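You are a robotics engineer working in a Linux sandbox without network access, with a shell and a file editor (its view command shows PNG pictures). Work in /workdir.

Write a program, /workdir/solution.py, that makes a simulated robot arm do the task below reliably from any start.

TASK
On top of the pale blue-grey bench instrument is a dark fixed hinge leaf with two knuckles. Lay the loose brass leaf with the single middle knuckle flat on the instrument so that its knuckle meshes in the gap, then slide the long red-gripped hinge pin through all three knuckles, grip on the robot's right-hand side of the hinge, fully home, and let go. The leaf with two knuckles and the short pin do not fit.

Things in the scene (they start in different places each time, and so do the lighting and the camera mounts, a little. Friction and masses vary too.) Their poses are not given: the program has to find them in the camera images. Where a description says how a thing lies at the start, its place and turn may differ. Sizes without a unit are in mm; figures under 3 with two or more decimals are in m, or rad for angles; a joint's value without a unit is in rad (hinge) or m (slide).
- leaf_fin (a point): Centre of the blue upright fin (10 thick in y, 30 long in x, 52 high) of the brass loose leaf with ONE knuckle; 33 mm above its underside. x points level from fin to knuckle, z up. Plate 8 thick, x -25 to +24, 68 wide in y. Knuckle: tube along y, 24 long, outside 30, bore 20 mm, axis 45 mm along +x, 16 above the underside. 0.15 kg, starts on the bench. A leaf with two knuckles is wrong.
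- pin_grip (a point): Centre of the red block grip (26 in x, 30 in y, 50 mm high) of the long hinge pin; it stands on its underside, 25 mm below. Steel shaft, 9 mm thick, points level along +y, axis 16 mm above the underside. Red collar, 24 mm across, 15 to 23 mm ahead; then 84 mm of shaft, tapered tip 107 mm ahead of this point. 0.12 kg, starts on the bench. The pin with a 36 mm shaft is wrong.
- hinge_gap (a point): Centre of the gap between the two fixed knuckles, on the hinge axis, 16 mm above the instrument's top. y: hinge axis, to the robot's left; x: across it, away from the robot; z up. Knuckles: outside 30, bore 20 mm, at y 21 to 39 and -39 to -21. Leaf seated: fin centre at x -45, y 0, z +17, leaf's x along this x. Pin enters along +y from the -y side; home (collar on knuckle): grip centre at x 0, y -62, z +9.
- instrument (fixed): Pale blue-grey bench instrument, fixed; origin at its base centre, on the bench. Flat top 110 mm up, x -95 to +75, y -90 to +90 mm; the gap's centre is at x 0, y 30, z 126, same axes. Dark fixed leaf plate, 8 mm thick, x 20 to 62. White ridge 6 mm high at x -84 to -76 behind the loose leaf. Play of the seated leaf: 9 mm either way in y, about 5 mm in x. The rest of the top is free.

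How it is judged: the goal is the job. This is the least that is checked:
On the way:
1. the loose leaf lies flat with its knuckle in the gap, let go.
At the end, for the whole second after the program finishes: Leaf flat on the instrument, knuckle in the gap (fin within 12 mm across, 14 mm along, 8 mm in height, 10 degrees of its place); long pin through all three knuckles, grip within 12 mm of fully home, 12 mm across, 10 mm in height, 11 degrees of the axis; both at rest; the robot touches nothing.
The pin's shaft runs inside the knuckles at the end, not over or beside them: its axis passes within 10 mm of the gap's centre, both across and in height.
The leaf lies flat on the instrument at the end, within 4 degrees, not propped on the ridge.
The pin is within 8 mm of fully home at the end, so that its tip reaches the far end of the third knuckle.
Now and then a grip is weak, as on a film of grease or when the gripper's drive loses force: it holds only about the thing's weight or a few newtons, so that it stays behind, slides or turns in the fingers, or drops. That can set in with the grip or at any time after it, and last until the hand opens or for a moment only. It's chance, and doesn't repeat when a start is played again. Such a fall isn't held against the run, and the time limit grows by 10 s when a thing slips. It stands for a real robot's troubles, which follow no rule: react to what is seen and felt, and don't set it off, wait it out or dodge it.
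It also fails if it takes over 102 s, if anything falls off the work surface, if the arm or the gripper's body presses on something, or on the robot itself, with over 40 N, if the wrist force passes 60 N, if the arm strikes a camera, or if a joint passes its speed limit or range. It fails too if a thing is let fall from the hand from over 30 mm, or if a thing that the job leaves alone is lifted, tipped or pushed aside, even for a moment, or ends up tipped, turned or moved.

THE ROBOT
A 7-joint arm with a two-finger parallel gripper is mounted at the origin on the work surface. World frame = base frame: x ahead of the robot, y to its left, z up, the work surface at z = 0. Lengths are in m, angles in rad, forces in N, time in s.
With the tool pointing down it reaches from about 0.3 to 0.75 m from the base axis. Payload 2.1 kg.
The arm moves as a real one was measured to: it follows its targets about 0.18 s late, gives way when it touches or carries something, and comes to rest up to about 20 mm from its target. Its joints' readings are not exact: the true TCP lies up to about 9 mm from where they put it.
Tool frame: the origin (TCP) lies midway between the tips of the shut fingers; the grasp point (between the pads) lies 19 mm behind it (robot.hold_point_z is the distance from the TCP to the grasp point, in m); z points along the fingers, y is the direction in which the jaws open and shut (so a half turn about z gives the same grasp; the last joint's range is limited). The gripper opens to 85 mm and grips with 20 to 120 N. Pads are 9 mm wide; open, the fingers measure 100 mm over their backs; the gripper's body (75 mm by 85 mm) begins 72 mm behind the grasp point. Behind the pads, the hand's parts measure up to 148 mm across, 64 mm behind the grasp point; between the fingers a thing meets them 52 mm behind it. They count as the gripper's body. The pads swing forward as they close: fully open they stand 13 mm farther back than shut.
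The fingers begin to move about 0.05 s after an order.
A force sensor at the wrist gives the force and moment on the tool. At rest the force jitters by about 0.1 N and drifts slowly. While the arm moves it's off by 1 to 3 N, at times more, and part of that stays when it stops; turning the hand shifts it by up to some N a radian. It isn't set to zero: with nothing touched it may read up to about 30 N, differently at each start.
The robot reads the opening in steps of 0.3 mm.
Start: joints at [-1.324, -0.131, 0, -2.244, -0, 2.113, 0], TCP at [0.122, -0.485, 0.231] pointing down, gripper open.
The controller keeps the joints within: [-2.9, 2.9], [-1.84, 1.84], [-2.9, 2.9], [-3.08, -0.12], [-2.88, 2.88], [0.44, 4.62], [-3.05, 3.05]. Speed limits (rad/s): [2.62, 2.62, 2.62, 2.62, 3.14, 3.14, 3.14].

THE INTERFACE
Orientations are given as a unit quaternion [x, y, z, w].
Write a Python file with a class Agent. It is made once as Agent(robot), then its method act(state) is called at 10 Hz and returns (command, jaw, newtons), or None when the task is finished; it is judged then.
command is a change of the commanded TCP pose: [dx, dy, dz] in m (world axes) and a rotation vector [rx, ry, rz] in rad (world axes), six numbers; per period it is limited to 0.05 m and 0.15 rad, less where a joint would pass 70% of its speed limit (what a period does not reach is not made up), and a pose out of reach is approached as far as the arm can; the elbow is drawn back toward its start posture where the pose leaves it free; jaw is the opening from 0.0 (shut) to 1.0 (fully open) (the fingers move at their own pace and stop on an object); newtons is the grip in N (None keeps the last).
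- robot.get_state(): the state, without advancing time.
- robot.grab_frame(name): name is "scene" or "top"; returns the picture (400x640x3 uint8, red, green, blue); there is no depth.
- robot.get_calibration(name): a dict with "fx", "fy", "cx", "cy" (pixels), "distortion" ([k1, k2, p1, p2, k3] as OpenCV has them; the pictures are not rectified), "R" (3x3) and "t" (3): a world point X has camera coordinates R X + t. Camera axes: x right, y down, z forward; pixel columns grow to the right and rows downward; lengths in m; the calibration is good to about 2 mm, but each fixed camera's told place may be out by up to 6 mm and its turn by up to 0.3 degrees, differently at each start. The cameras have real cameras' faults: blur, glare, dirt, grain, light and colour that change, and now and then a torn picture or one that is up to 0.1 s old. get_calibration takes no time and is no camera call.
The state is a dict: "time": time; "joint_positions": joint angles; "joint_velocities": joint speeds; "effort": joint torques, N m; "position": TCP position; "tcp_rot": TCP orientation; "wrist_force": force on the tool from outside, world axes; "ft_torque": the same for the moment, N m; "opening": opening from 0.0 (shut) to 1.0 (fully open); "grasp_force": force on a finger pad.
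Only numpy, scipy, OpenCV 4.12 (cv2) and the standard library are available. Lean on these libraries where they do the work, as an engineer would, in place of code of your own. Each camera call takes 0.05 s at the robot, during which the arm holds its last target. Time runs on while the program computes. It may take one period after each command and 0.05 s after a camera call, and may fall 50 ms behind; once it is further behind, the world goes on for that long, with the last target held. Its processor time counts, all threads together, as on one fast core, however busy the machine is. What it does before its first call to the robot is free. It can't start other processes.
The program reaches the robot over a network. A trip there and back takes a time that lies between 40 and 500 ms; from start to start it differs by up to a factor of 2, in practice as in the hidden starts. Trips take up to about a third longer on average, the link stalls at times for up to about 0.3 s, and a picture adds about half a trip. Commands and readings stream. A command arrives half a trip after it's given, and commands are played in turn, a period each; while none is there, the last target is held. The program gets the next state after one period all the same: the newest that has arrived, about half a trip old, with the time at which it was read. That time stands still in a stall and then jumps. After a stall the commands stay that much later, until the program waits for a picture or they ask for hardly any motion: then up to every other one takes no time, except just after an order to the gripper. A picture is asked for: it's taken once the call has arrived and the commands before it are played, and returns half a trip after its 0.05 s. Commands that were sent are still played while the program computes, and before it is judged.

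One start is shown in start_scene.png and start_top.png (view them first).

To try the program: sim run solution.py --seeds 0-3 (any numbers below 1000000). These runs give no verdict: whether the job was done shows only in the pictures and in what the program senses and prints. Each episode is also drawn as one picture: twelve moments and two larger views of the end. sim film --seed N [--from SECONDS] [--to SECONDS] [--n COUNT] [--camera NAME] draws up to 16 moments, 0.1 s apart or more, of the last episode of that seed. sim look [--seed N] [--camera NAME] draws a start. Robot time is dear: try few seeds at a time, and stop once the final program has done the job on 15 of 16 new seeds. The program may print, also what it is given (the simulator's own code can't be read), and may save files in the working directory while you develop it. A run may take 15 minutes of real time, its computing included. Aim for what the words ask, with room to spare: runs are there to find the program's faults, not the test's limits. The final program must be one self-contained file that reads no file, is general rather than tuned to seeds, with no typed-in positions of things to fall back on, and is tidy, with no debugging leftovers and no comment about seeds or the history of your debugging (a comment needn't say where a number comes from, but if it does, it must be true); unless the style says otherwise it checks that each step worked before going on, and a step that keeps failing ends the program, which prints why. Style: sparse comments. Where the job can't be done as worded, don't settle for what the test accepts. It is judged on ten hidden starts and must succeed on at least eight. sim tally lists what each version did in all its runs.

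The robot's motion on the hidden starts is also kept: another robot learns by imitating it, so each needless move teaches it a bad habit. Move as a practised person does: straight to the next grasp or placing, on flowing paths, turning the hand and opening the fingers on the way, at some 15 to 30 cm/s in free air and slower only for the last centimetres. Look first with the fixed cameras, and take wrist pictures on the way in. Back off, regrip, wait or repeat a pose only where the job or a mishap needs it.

View /workdir/start_scene.png

View /workdir/start_top.png

```bash
cd /workdir; ls -la; sim --help; sim run --help; sim look --help; sim film --help; nproc; python3 -V
```

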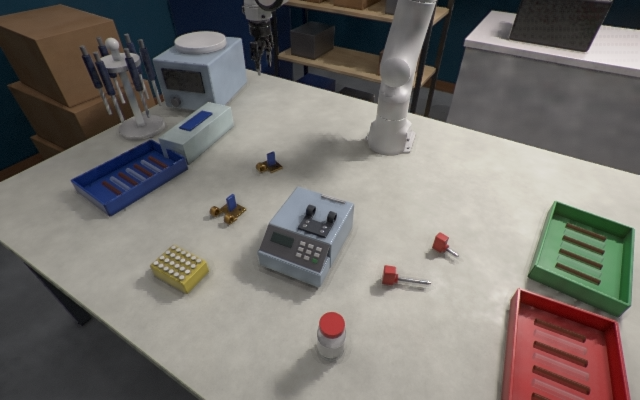

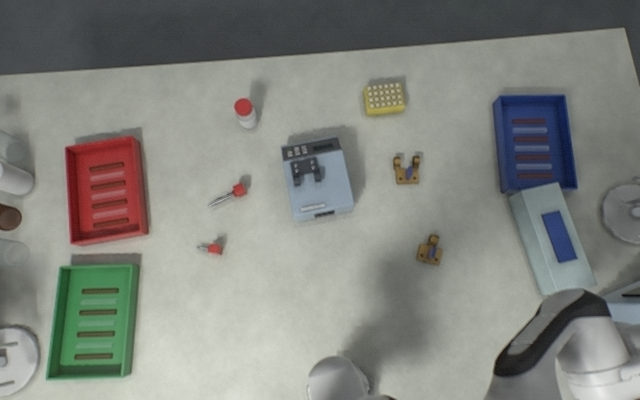

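```text
total 620
drwxr-xr-x  3 agent agent   4096 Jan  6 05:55 .
drwxr-xr-x 23 root  root    4096 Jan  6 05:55 ..
drwxr-xr-x  2 agent agent   4096 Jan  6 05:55 pics
-rw-r--r--  1 agent agent 313211 Jan  1  1970 start_scene.png
-rw-r--r--  1 agent agent 304733 Jan  1  1970 start_top.png
usage: sim [-h] {run,look,film,tally} ...

positional arguments:
  {run,look,film,tally}

options:
  -h, --help            show this help message and exit
usage: sim run [-h] [--seeds SEEDS] [--film] program

positional arguments:
  program

options:
  -h, --help     show this help message and exit
  --seeds SEEDS
  --film
usage: sim look [-h] [--seed SEED] [--camera CAMERA]

options:
  -h, --help       show this help message and exit
  --seed SEED
  --camera CAMERA
usage: sim film [-h] [--seed SEED] [--from START] [--to STOP] [--n N]
                [--camera CAMERA]

options:
  -h, --help       show this help message and exit
  --seed SEED
  --from START
  --to STOP
  --n N
  --camera CAMERA
4
Python 3.13.15
```

```bash
cd /workdir; for s in 0 1 2; do sim look --seed $s; done; ls pics; python3 -c "import scipy,cv2,numpy;print(scipy.__version__,cv2.__version__,numpy.__version__)"; pip list 2>/dev/null
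```

```text
picture: /workdir/pics/look_1.png
picture: /workdir/pics/look_2.png
picture: /workdir/pics/look_3.png
look_1.png
look_2.png
look_3.png
1.16.1 4.12.0 2.3.5
```

View /workdir/pics/look_1.png

View /workdir/pics/look_2.png

View /workdir/pics/look_3.png

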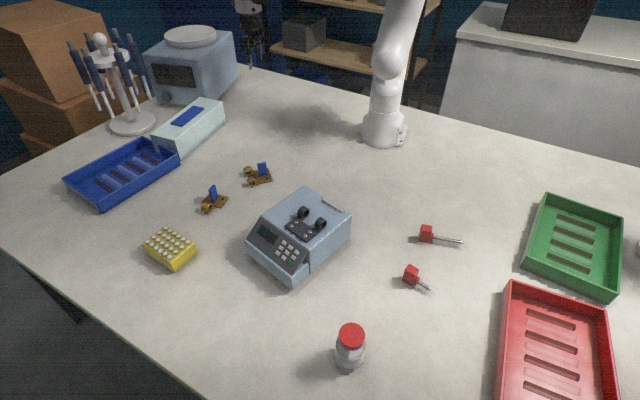

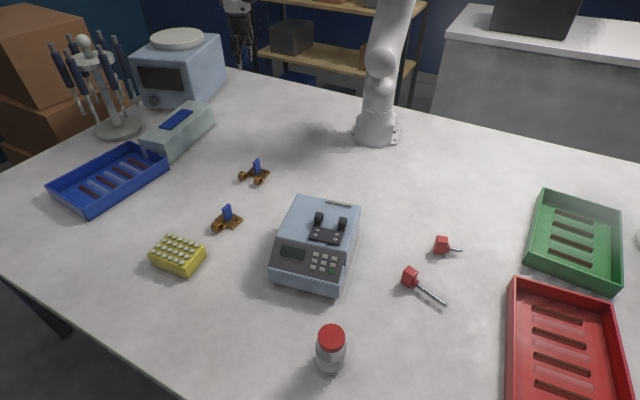

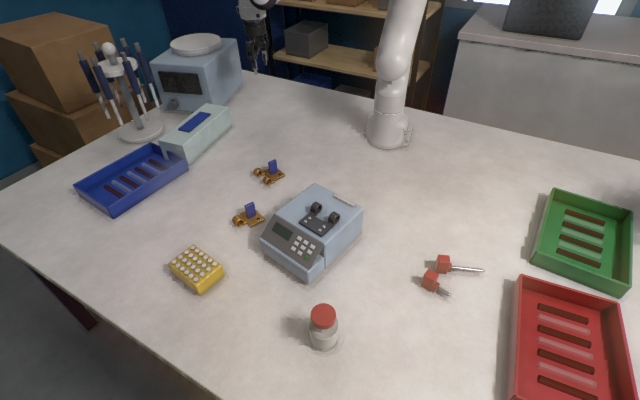

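```bash
cd /workdir; mkdir -p data dev; cat > dev/collect.py <<'E'
import numpy as np, pickle, os, time
class Agent:
    def __init__(s, robot):
        s.r=robot
    def act(s, st):
        r=s.r
        d={'st':st,'cal':{n:r.get_calibration(n) for n in('scene','top')},'im':{n:[] for n in('scene','top')}}
        ts=[]
        for k in range(3):
            for n in('scene','top'):
                d['im'][n].append(r.grab_frame(n)); ts.append(r.get_state()['time'])
        i=len(os.listdir('/workdir/data'))
        pickle.dump(d,open('/workdir/data/d%d_%d.pkl'%(i,int(abs(d['cal']['top']['t'][0])*1e6)),'wb'))
        print(i,ts,r.hold_point_z,[a for a in dir(r) if a[0]!='_'])
        if i==0: print(st,d['cal'])
        return None
E
time sim run dev/collect.py --seeds 0-11; ls data pics
```

```text
seed 0: ran (2.85 s)
  peaks (forces smoothed over 0.04 s; joint_speed as a share of its limit): {'wrist_N': 0.05, 'joint_speed': 0.0}
  printed:
    2 [0.1917, 0.45, 0.7083, 0.9667, 1.225, 1.4833] 0.0187 ['PlanningError', 'get_calibration', 'get_state', 'grab_frame', 'hold_point_z']
seed 1: ran (2.66 s)
  peaks (forces smoothed over 0.04 s; joint_speed as a share of its limit): {'wrist_N': 0.05, 'joint_speed': 0.0}
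  printed:
    1 [0.1667, 0.3917, 0.6167, 0.8417, 1.075, 1.3] 0.0187 ['PlanningError', 'get_calibration', 'get_state', 'grab_frame', 'hold_point_z']
seed 2: ran (2.86 s)
  peaks (forces smoothed over 0.04 s; joint_speed as a share of its limit): {'wrist_N': 0.05, 'joint_speed': 0.0}
  printed:
    0 [0.1917, 0.45, 0.7083, 0.9667, 1.2333, 1.4917] 0.0187 ['PlanningError', 'get_calibration', 'get_state', 'grab_frame', 'hold_point_z']
    {'time': 0.0, 'joint_positions': array([-1.32399796e+00, -1.31611883e-01,  1.12544504e-06, -2.24561540e+00,
           -1.30751372e-06,  2.11255669e+00,  3.99778369e-07]), 'joint_velocities': array([ 6.06566447e-04, -3.55900847e-04,  1.08816008e-04, -1.05700261e-03,
            9.59879748e-05,  1.41162876e-04,  1.88204998e-04]), 'effort': array([-2.04710770e-02, -2.64294166e+01, -1.31170196e-01,  2.33312246e+01,
            6.87564377e-01,  2.44390732e+00,  7.18711196e-03]), 'position': array([ 0.12196817, -0.48412578,  0.23068182]), 'tcp_rot': array([ 7.88765267e-01, -6.14694094e-01, -5.70993124e-04, -4.44178169e-04]), 'wrist_force': array([-0.21543472, -2.03091943, -8.001511  ]), 'ft_torque': array([ 0.03607626, -0.11898977,  0.02797357]), 'grasp_force': 0.0, 'opening': 1.000327868852459} {'scene': {'fx': 361.84166666666664, 'fy': 361.3666666666667, 'cx': 319.43333333333334, 'cy': 198.23333333333332, 'distortion': array([-0.05131,  0.06301, -0.00028,  0.00131, -0.0217 ]), 'R': array([[-0.49732561,  0.86738647, -0.0175485 ],
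           [ 0.5865695 ,  0.32127502, -0.74345046],
           [-0.63922097, -0.38003037, -0.66856075]]), 't': array([ 0.25163236, -0.23809092,  1.4187603 ])}, 'top': {'fx': 399.1, 'fy': 399.1, 'cx': 322.9, 'cy': 210.5, 'distortion': array([0.0277, 0.    , 0.    , 0.    , 0.    ]), 'R': array([[-0.10219977, -0.99476089,  0.0024445 ],
           [-0.9710129 ,  0.09922557, -0.21745858],
           [ 0.21607673, -0.02459786, -0.97606649]]), 't': array([0.056685  , 0.51897448, 1.1562158 ])}}
seed 3: ran (3.03 s)
  peaks (forces smoothed over 0.04 s; joint_speed as a share of its limit): {'wrist_N': 0.05, 'joint_speed': 0.0}
  printed:
    3 [0.2167, 0.5, 0.7917, 1.075, 1.3667, 1.65] 0.0187 ['PlanningError', 'get_calibration', 'get_state', 'grab_frame', 'hold_point_z']
seed 4: ran (3.18 s)
  peaks (forces smoothed over 0.04 s; joint_speed as a share of its limit): {'wrist_N': 0.05, 'joint_speed': 0.0}
  printed:
    5 [0.225, 0.5333, 0.8583, 1.175, 1.4833, 1.8] 0.0187 ['PlanningError', 'get_calibration', 'get_state', 'grab_frame', 'hold_point_z']
seed 5: ran (2.93 s)
  peaks (forces smoothed over 0.04 s; joint_speed as a share of its limit): {'wrist_N': 0.05, 'joint_speed': 0.0}
  printed:
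    4 [0.2083, 0.4667, 0.7417, 1.0167, 1.2833, 1.5583] 0.0187 ['PlanningError', 'get_calibration', 'get_state', 'grab_frame', 'hold_point_z']
seed 6: ran (2.61 s)
  peaks (forces smoothed over 0.04 s; joint_speed as a share of its limit): {'wrist_N': 0.05, 'joint_speed': 0.0}
  printed:
    6 [0.1583, 0.375, 0.5917, 0.8167, 1.0333, 1.25] 0.0187 ['PlanningError', 'get_calibration', 'get_state', 'grab_frame', 'hold_point_z']
seed 7: ran (2.95 s)
  peaks (forces smoothed over 0.04 s; joint_speed as a share of its limit): {'wrist_N': 0.05, 'joint_speed': 0.0}
  printed:
    7 [0.2, 0.4667, 0.75, 1.025, 1.3, 1.575] 0.0187 ['PlanningError', 'get_calibration', 'get_state', 'grab_frame', 'hold_point_z']
seed 8: ran (2.96 s)
  peaks (forces smoothed over 0.04 s; joint_speed as a share of its limit): {'wrist_N': 0.05, 'joint_speed': 0.0}
  printed:
    8 [0.2083, 0.4917, 0.7583, 1.0333, 1.3083, 1.5833] 0.0187 ['PlanningError', 'get_calibration', 'get_state', 'grab_frame', 'hold_point_z']
seed 9: ran (3.05 s)
  peaks (forces smoothed over 0.04 s; joint_speed as a share of its limit): {'wrist_N': 0.05, 'joint_speed': 0.0}
  printed:
    9 [0.2083, 0.5083, 0.8, 1.0833, 1.375, 1.675] 0.0187 ['PlanningError', 'get_calibration', 'get_state', 'grab_frame', 'hold_point_z']
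seed 10: ran (3.29 s)
  peaks (forces smoothed over 0.04 s; joint_speed as a share of its limit): {'wrist_N': 0.05, 'joint_speed': 0.0}
  printed:
    10 [0.2417, 0.575, 0.9, 1.2333, 1.575, 1.9] 0.0187 ['PlanningError', 'get_calibration', 'get_state', 'grab_frame', 'hold_point_z']
seed 11: ran (3.33 s)
  peaks (forces smoothed over 0.04 s; joint_speed as a share of its limit): {'wrist_N': 0.05, 'joint_speed': 0.0}
  printed:
    11 [0.25, 0.5833, 0.925, 1.2583, 1.6, 1.9333] 0.0187 ['PlanningError', 'get_calibration', 'get_state', 'grab_frame', 'hold_point_z']
12 run
data:
d0_56685.pkl
d10_13865.pkl
d11_5605.pkl
d1_38205.pkl
d2_15240.pkl
d3_17681.pkl
d4_58974.pkl
d5_22924.pkl
d6_5961.pkl
d7_28043.pkl
d8_18618.pkl
d9_33687.pkl

pics:
look_1.png
look_2.png
look_3.png

real	0m34.609s
user	0m0.045s
sys	0m0.005s
```

```bash
cd /workdir; cat > dev/view.py <<'E'
import pickle,glob,numpy as np,cv2
fs=sorted(glob.glob('data/d*.pkl'),key=lambda f:int(f[6:].split('_')[0]))
D=[pickle.load(open(f,'rb')) for f in fs]
for n,(x0,x1,y0,y1) in dict(top=(160,480,90,290),scene=(190,510,130,330)).items():
    T=[cv2.resize(d['im'][n][0][y0:y1,x0:x1,::-1],None,fx=2,fy=2,interpolation=cv2.INTER_CUBIC) for d in D]
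    cv2.imwrite(f'pics/m_{n}.png',np.vstack([np.hstack(T[i:i+3]) for i in range(0,12,3)]))
for d in D:
    print([np.round(-c['R'].T@c['t'],3) for c in d['cal'].values()])
for n,(x0,x1,y0,y1) in dict(top=(180,460,110,290),scene=(210,490,150,330)).items():
    im=np.mean(D[0]['im'][n],0).astype(np.uint8)
    cv2.imwrite(f'pics/z_{n}.png',cv2.resize(im[y0:y1,x0:x1,::-1],None,fx=6,fy=6,interpolation=cv2.INTER_CUBIC))
E
python3 dev/view.py
```

View /workdir/pics/m_top.png

View /workdir/pics/m_scene.png

View /workdir/pics/z_top.png

View /workdir/pics/z_scene.png

```text
[array([1.172, 0.397, 0.776]), array([0.26 , 0.033, 1.241])]
[array([1.155, 0.37 , 0.752]), array([0.248, 0.016, 1.236])]
[array([1.152, 0.391, 0.79 ]), array([0.266, 0.006, 1.215])]
[array([1.171, 0.382, 0.777]), array([0.273, 0.017, 1.242])]
[array([1.159, 0.379, 0.776]), array([0.258, 0.028, 1.227])]
[array([1.168, 0.407, 0.777]), array([0.25 , 0.003, 1.239])]
[array([1.154, 0.385, 0.783]), array([0.286, 0.002, 1.229])]
[array([1.147, 0.374, 0.751]), array([0.245, 0.007, 1.22 ])]
[array([1.186, 0.39 , 0.751]), array([0.28 , 0.025, 1.232])]
[array([1.16 , 0.398, 0.763]), array([0.259, 0.016, 1.241])]
[array([1.156, 0.396, 0.774]), array([0.285, 0.007, 1.246])]
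[array([1.147, 0.408, 0.775]), array([0.255, 0.008, 1.247])]
```

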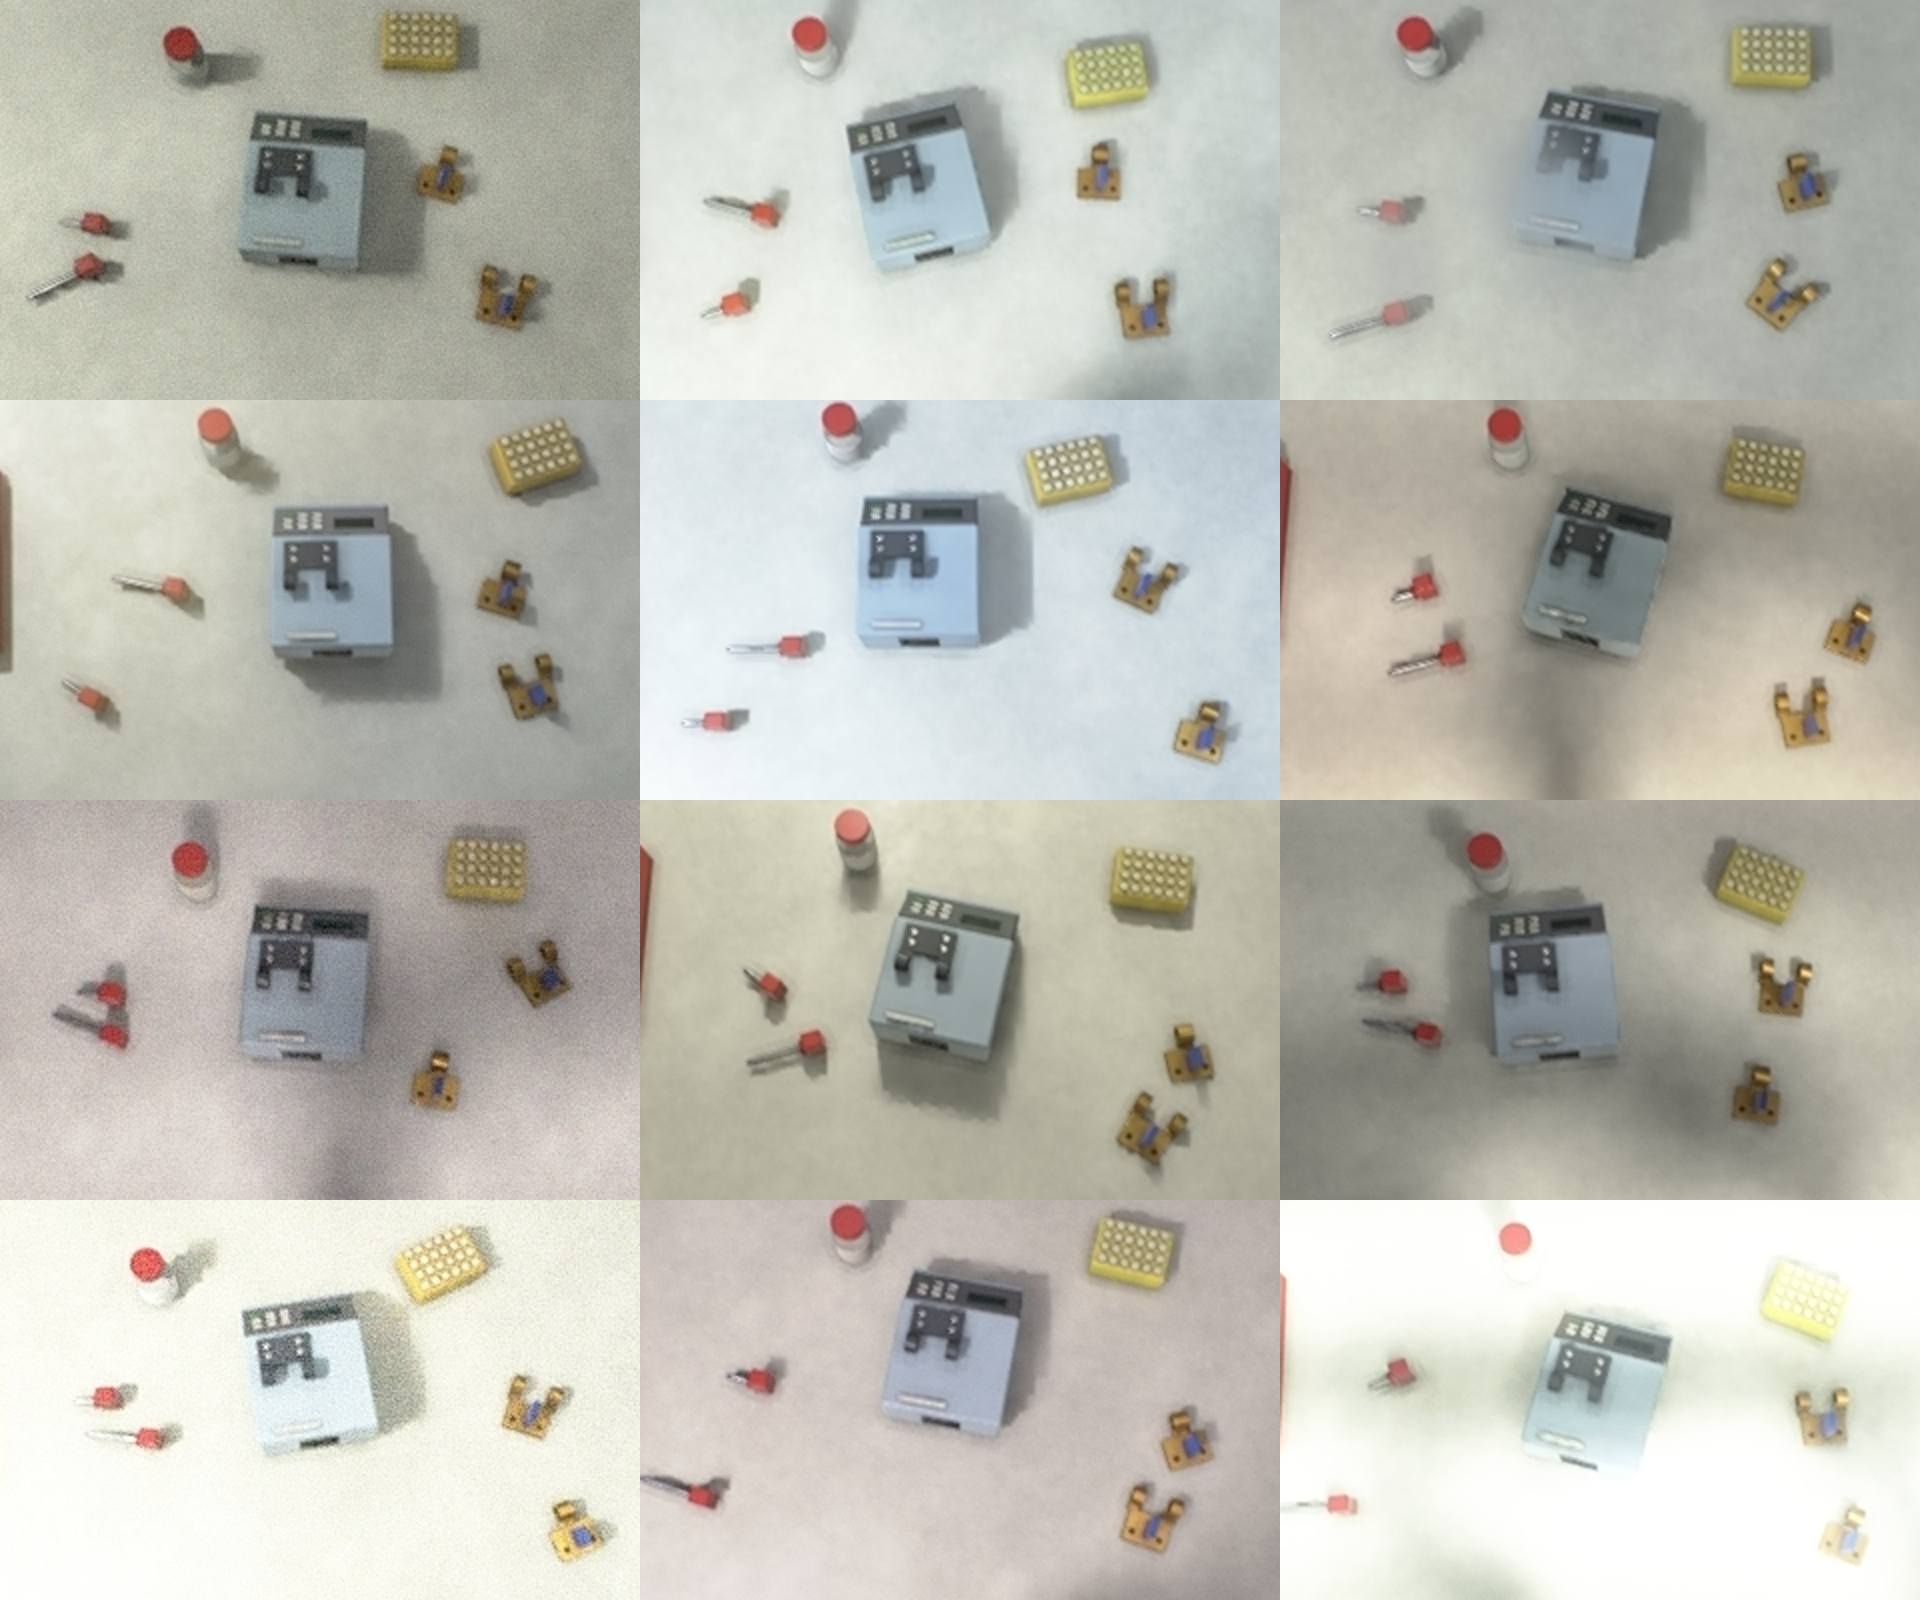

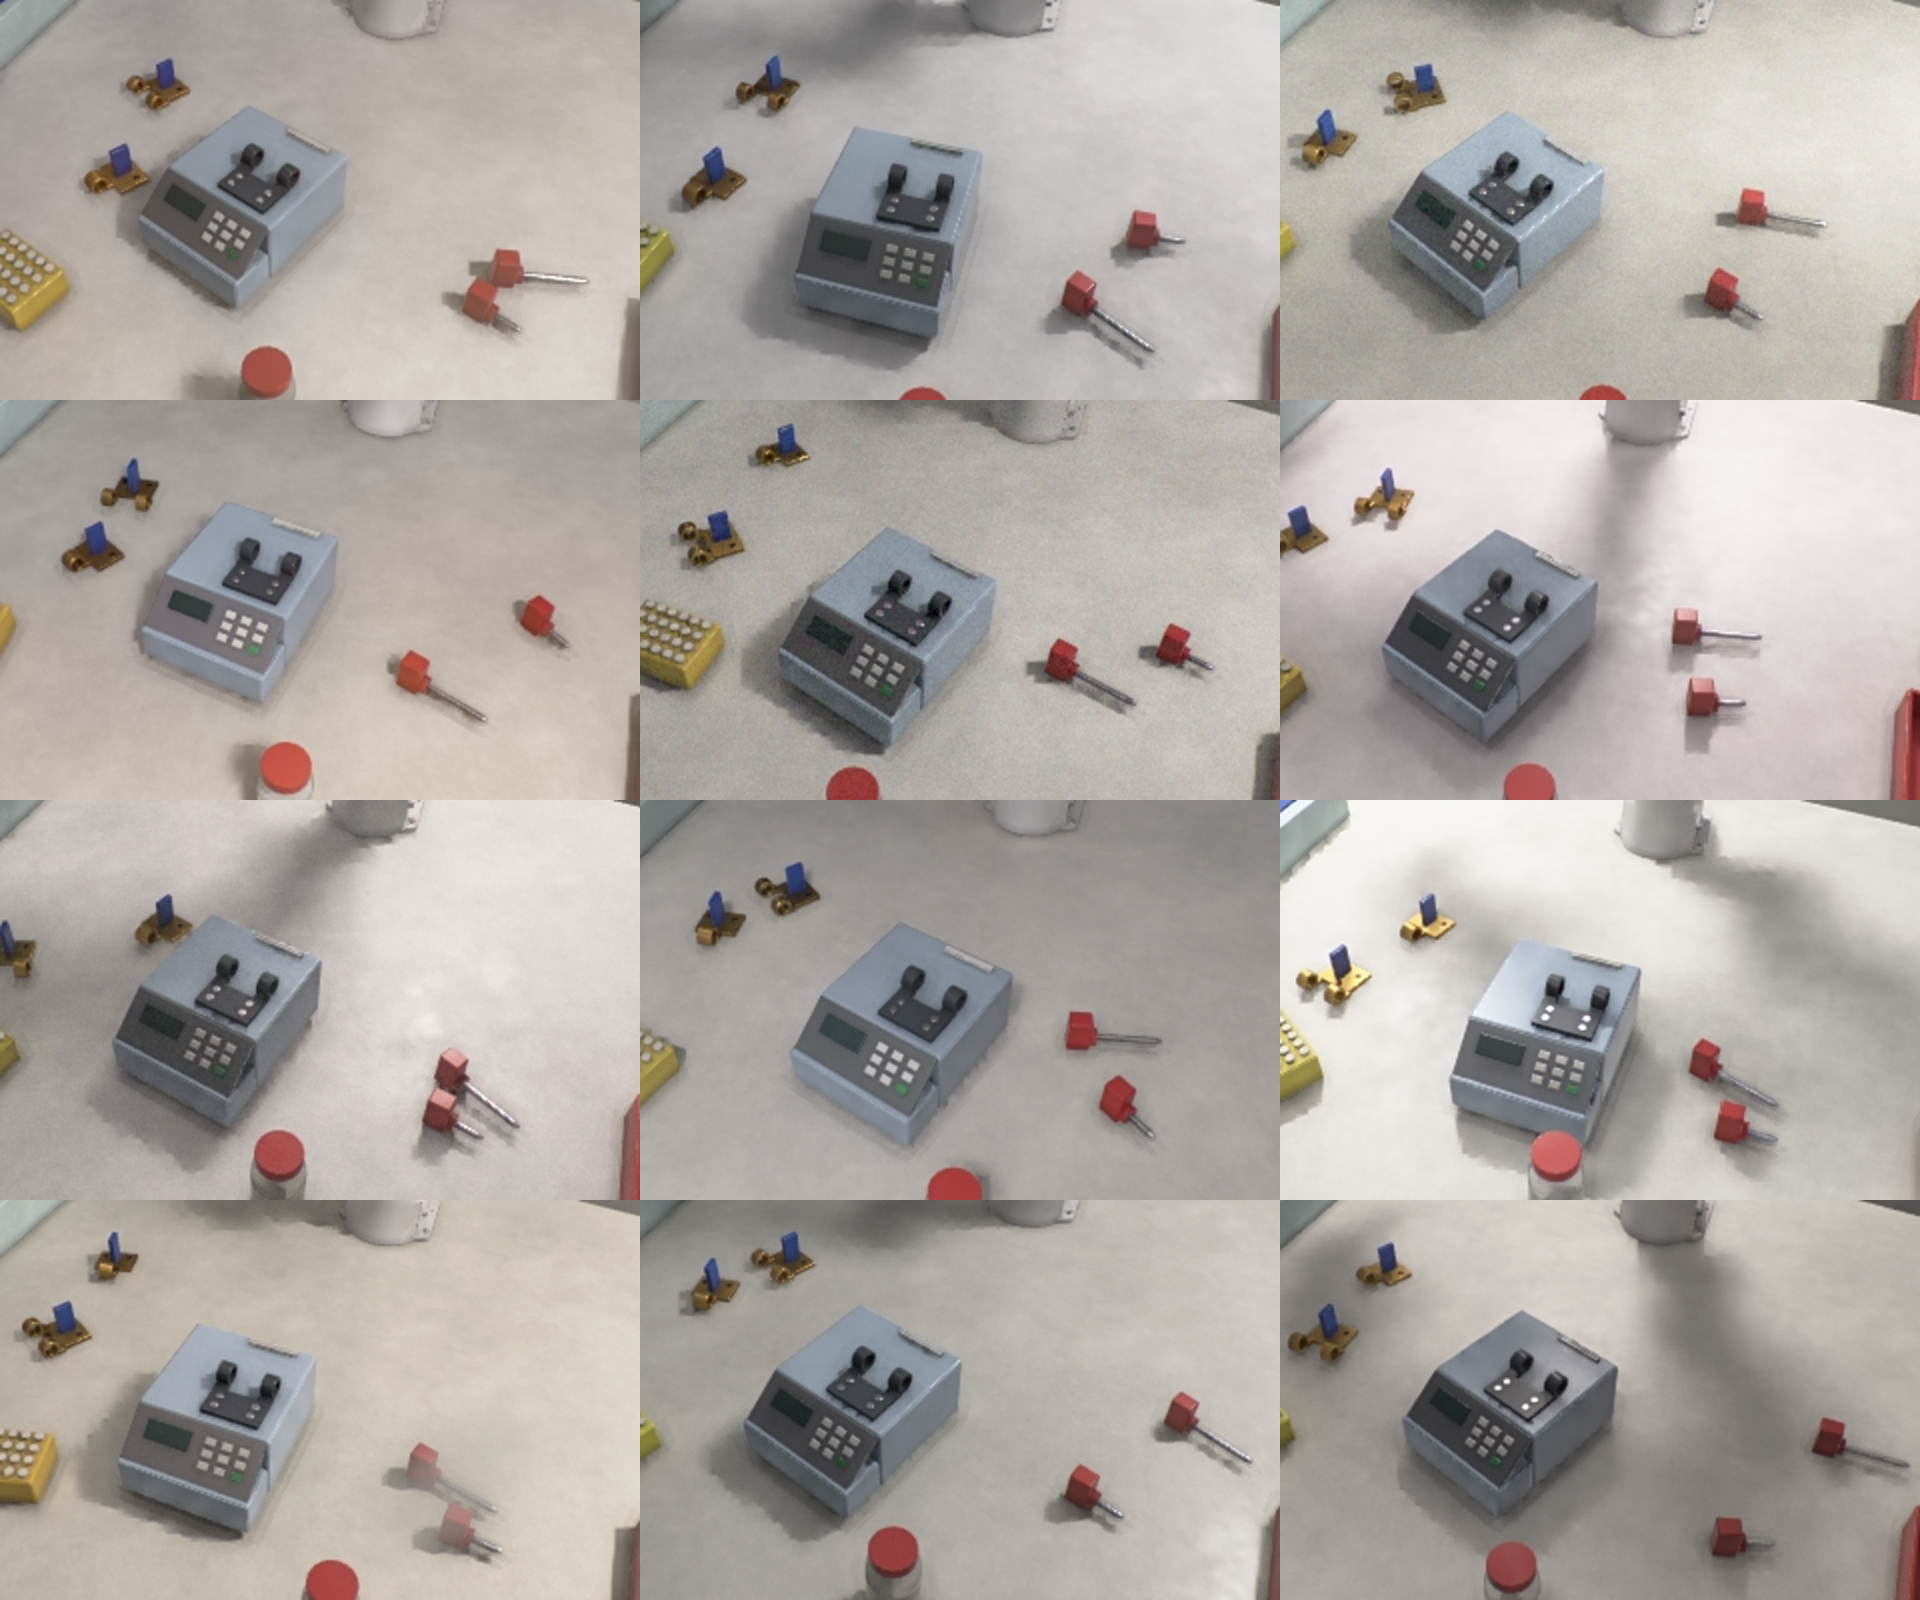

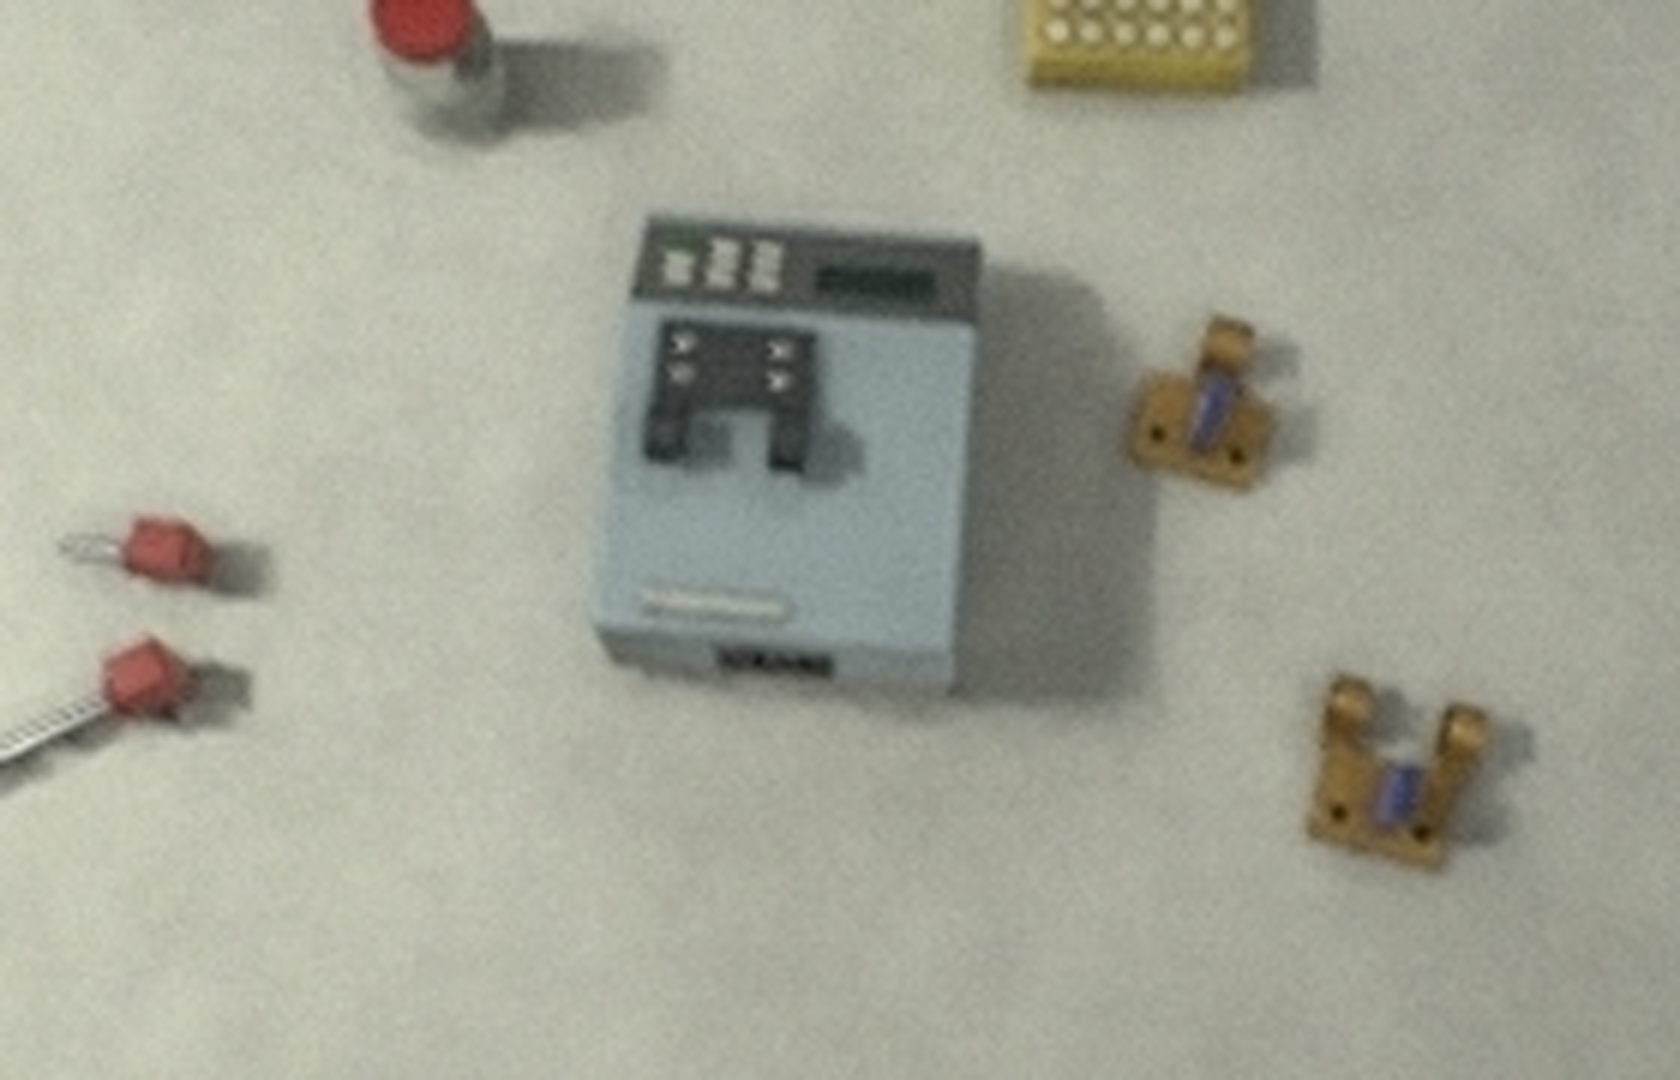

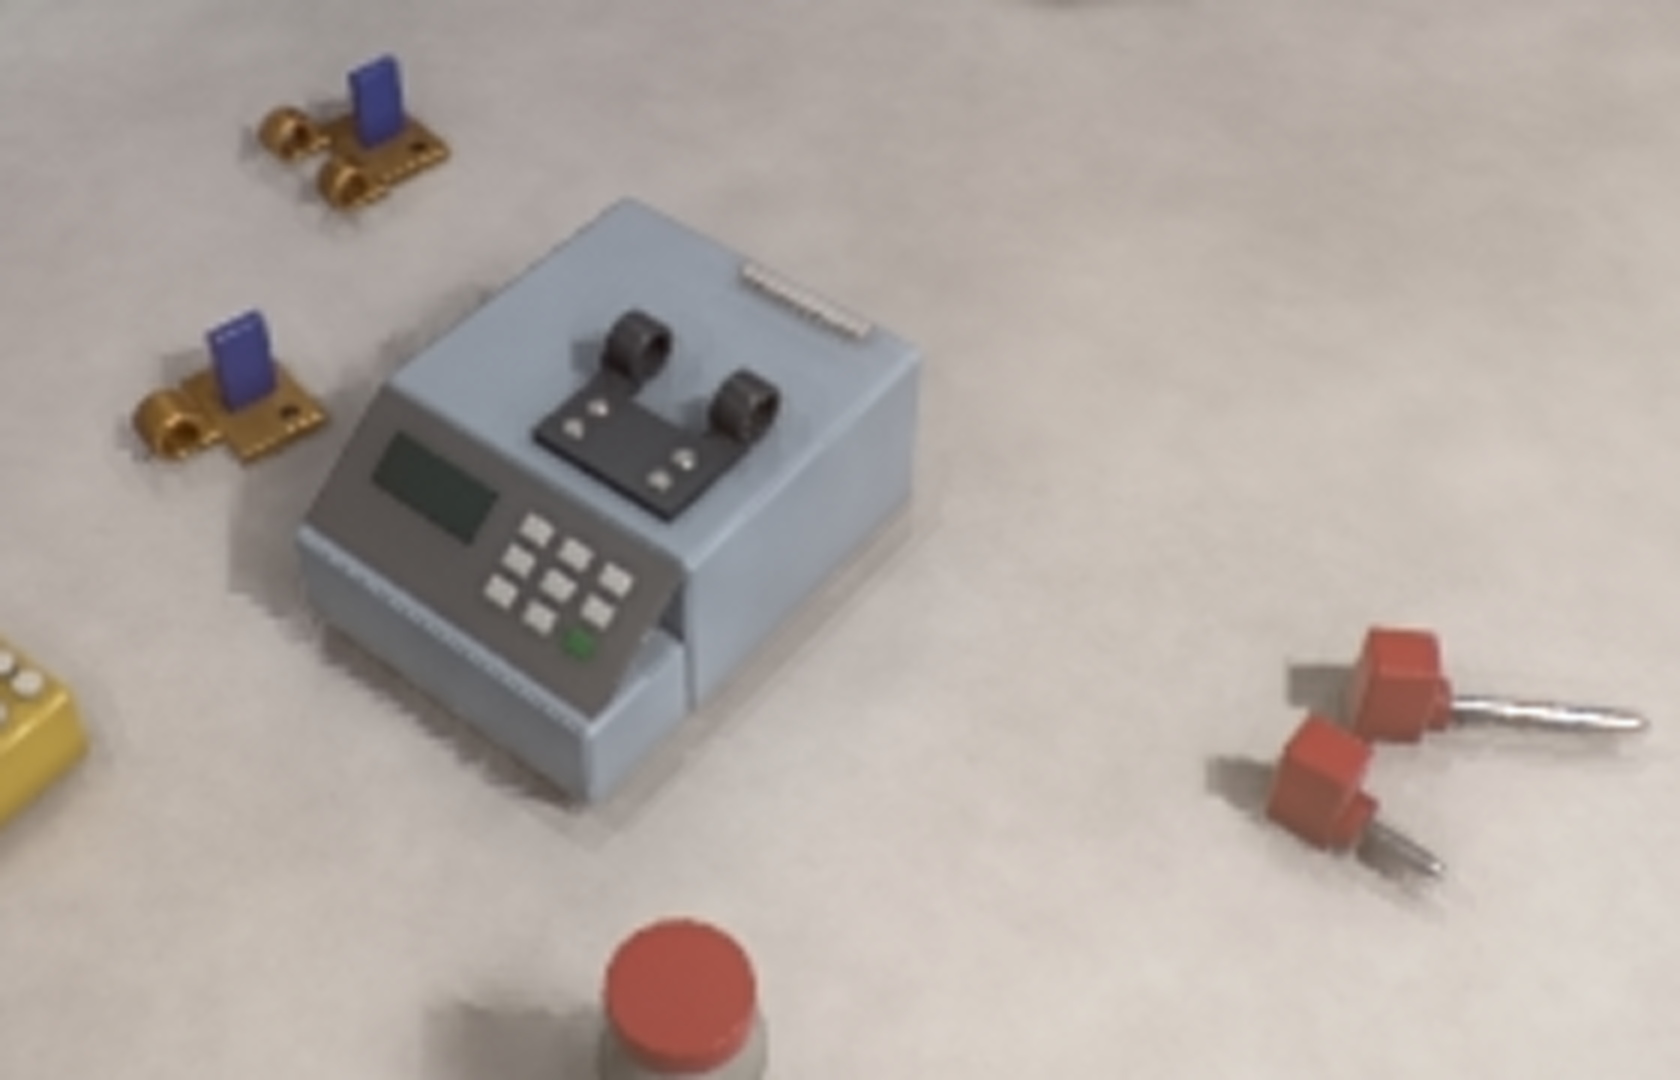

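```bash
cd /workdir; cat > dev/common.py <<'E'
import pickle,glob,numpy as np,cv2
def load():
    fs=sorted(glob.glob('/workdir/data/d*.pkl'),key=lambda f:int(f.split('/')[-1][1:].split('_')[0]))
    return [pickle.load(open(f,'rb')) for f in fs]
def proj(c,X):
    K=np.array([[c['fx'],0,c['cx']],[0,c['fy'],c['cy']],[0,0,1]])
    return cv2.projectPoints(np.asarray(X,float).reshape(-1,3),cv2.Rodrigues(c['R'])[0],c['t'],K,c['distortion'])[0].reshape(-1,2)
def rect(c,im,xs,ys,z):
    X,Y=np.meshgrid(xs,ys,indexing='ij')
    uv=proj(c,np.stack([X,Y,0*X+z],-1)).reshape(*X.shape,2).astype(np.float32)
    return cv2.remap(im,uv[...,0],uv[...,1],cv2.INTER_CUBIC)
E
cat > dev/v2.py <<'E'
from common import *
D=load()
rows=[]
for i in (1,4):
    d=D[i];r=[]
    for n in('top','scene'):
        im=np.mean(d['im'][n],0).astype(np.uint8)
        r.append(rect(d['cal'][n],im[...,::-1].copy(),np.arange(.75,.35,-.0005),np.arange(.2,-.2,-.0005),.11))
    rows.append(np.hstack(r))
cv2.imwrite('/workdir/pics/r.png',np.vstack(rows))
E
cd dev; python3 v2.py
```

View /workdir/pics/r.png

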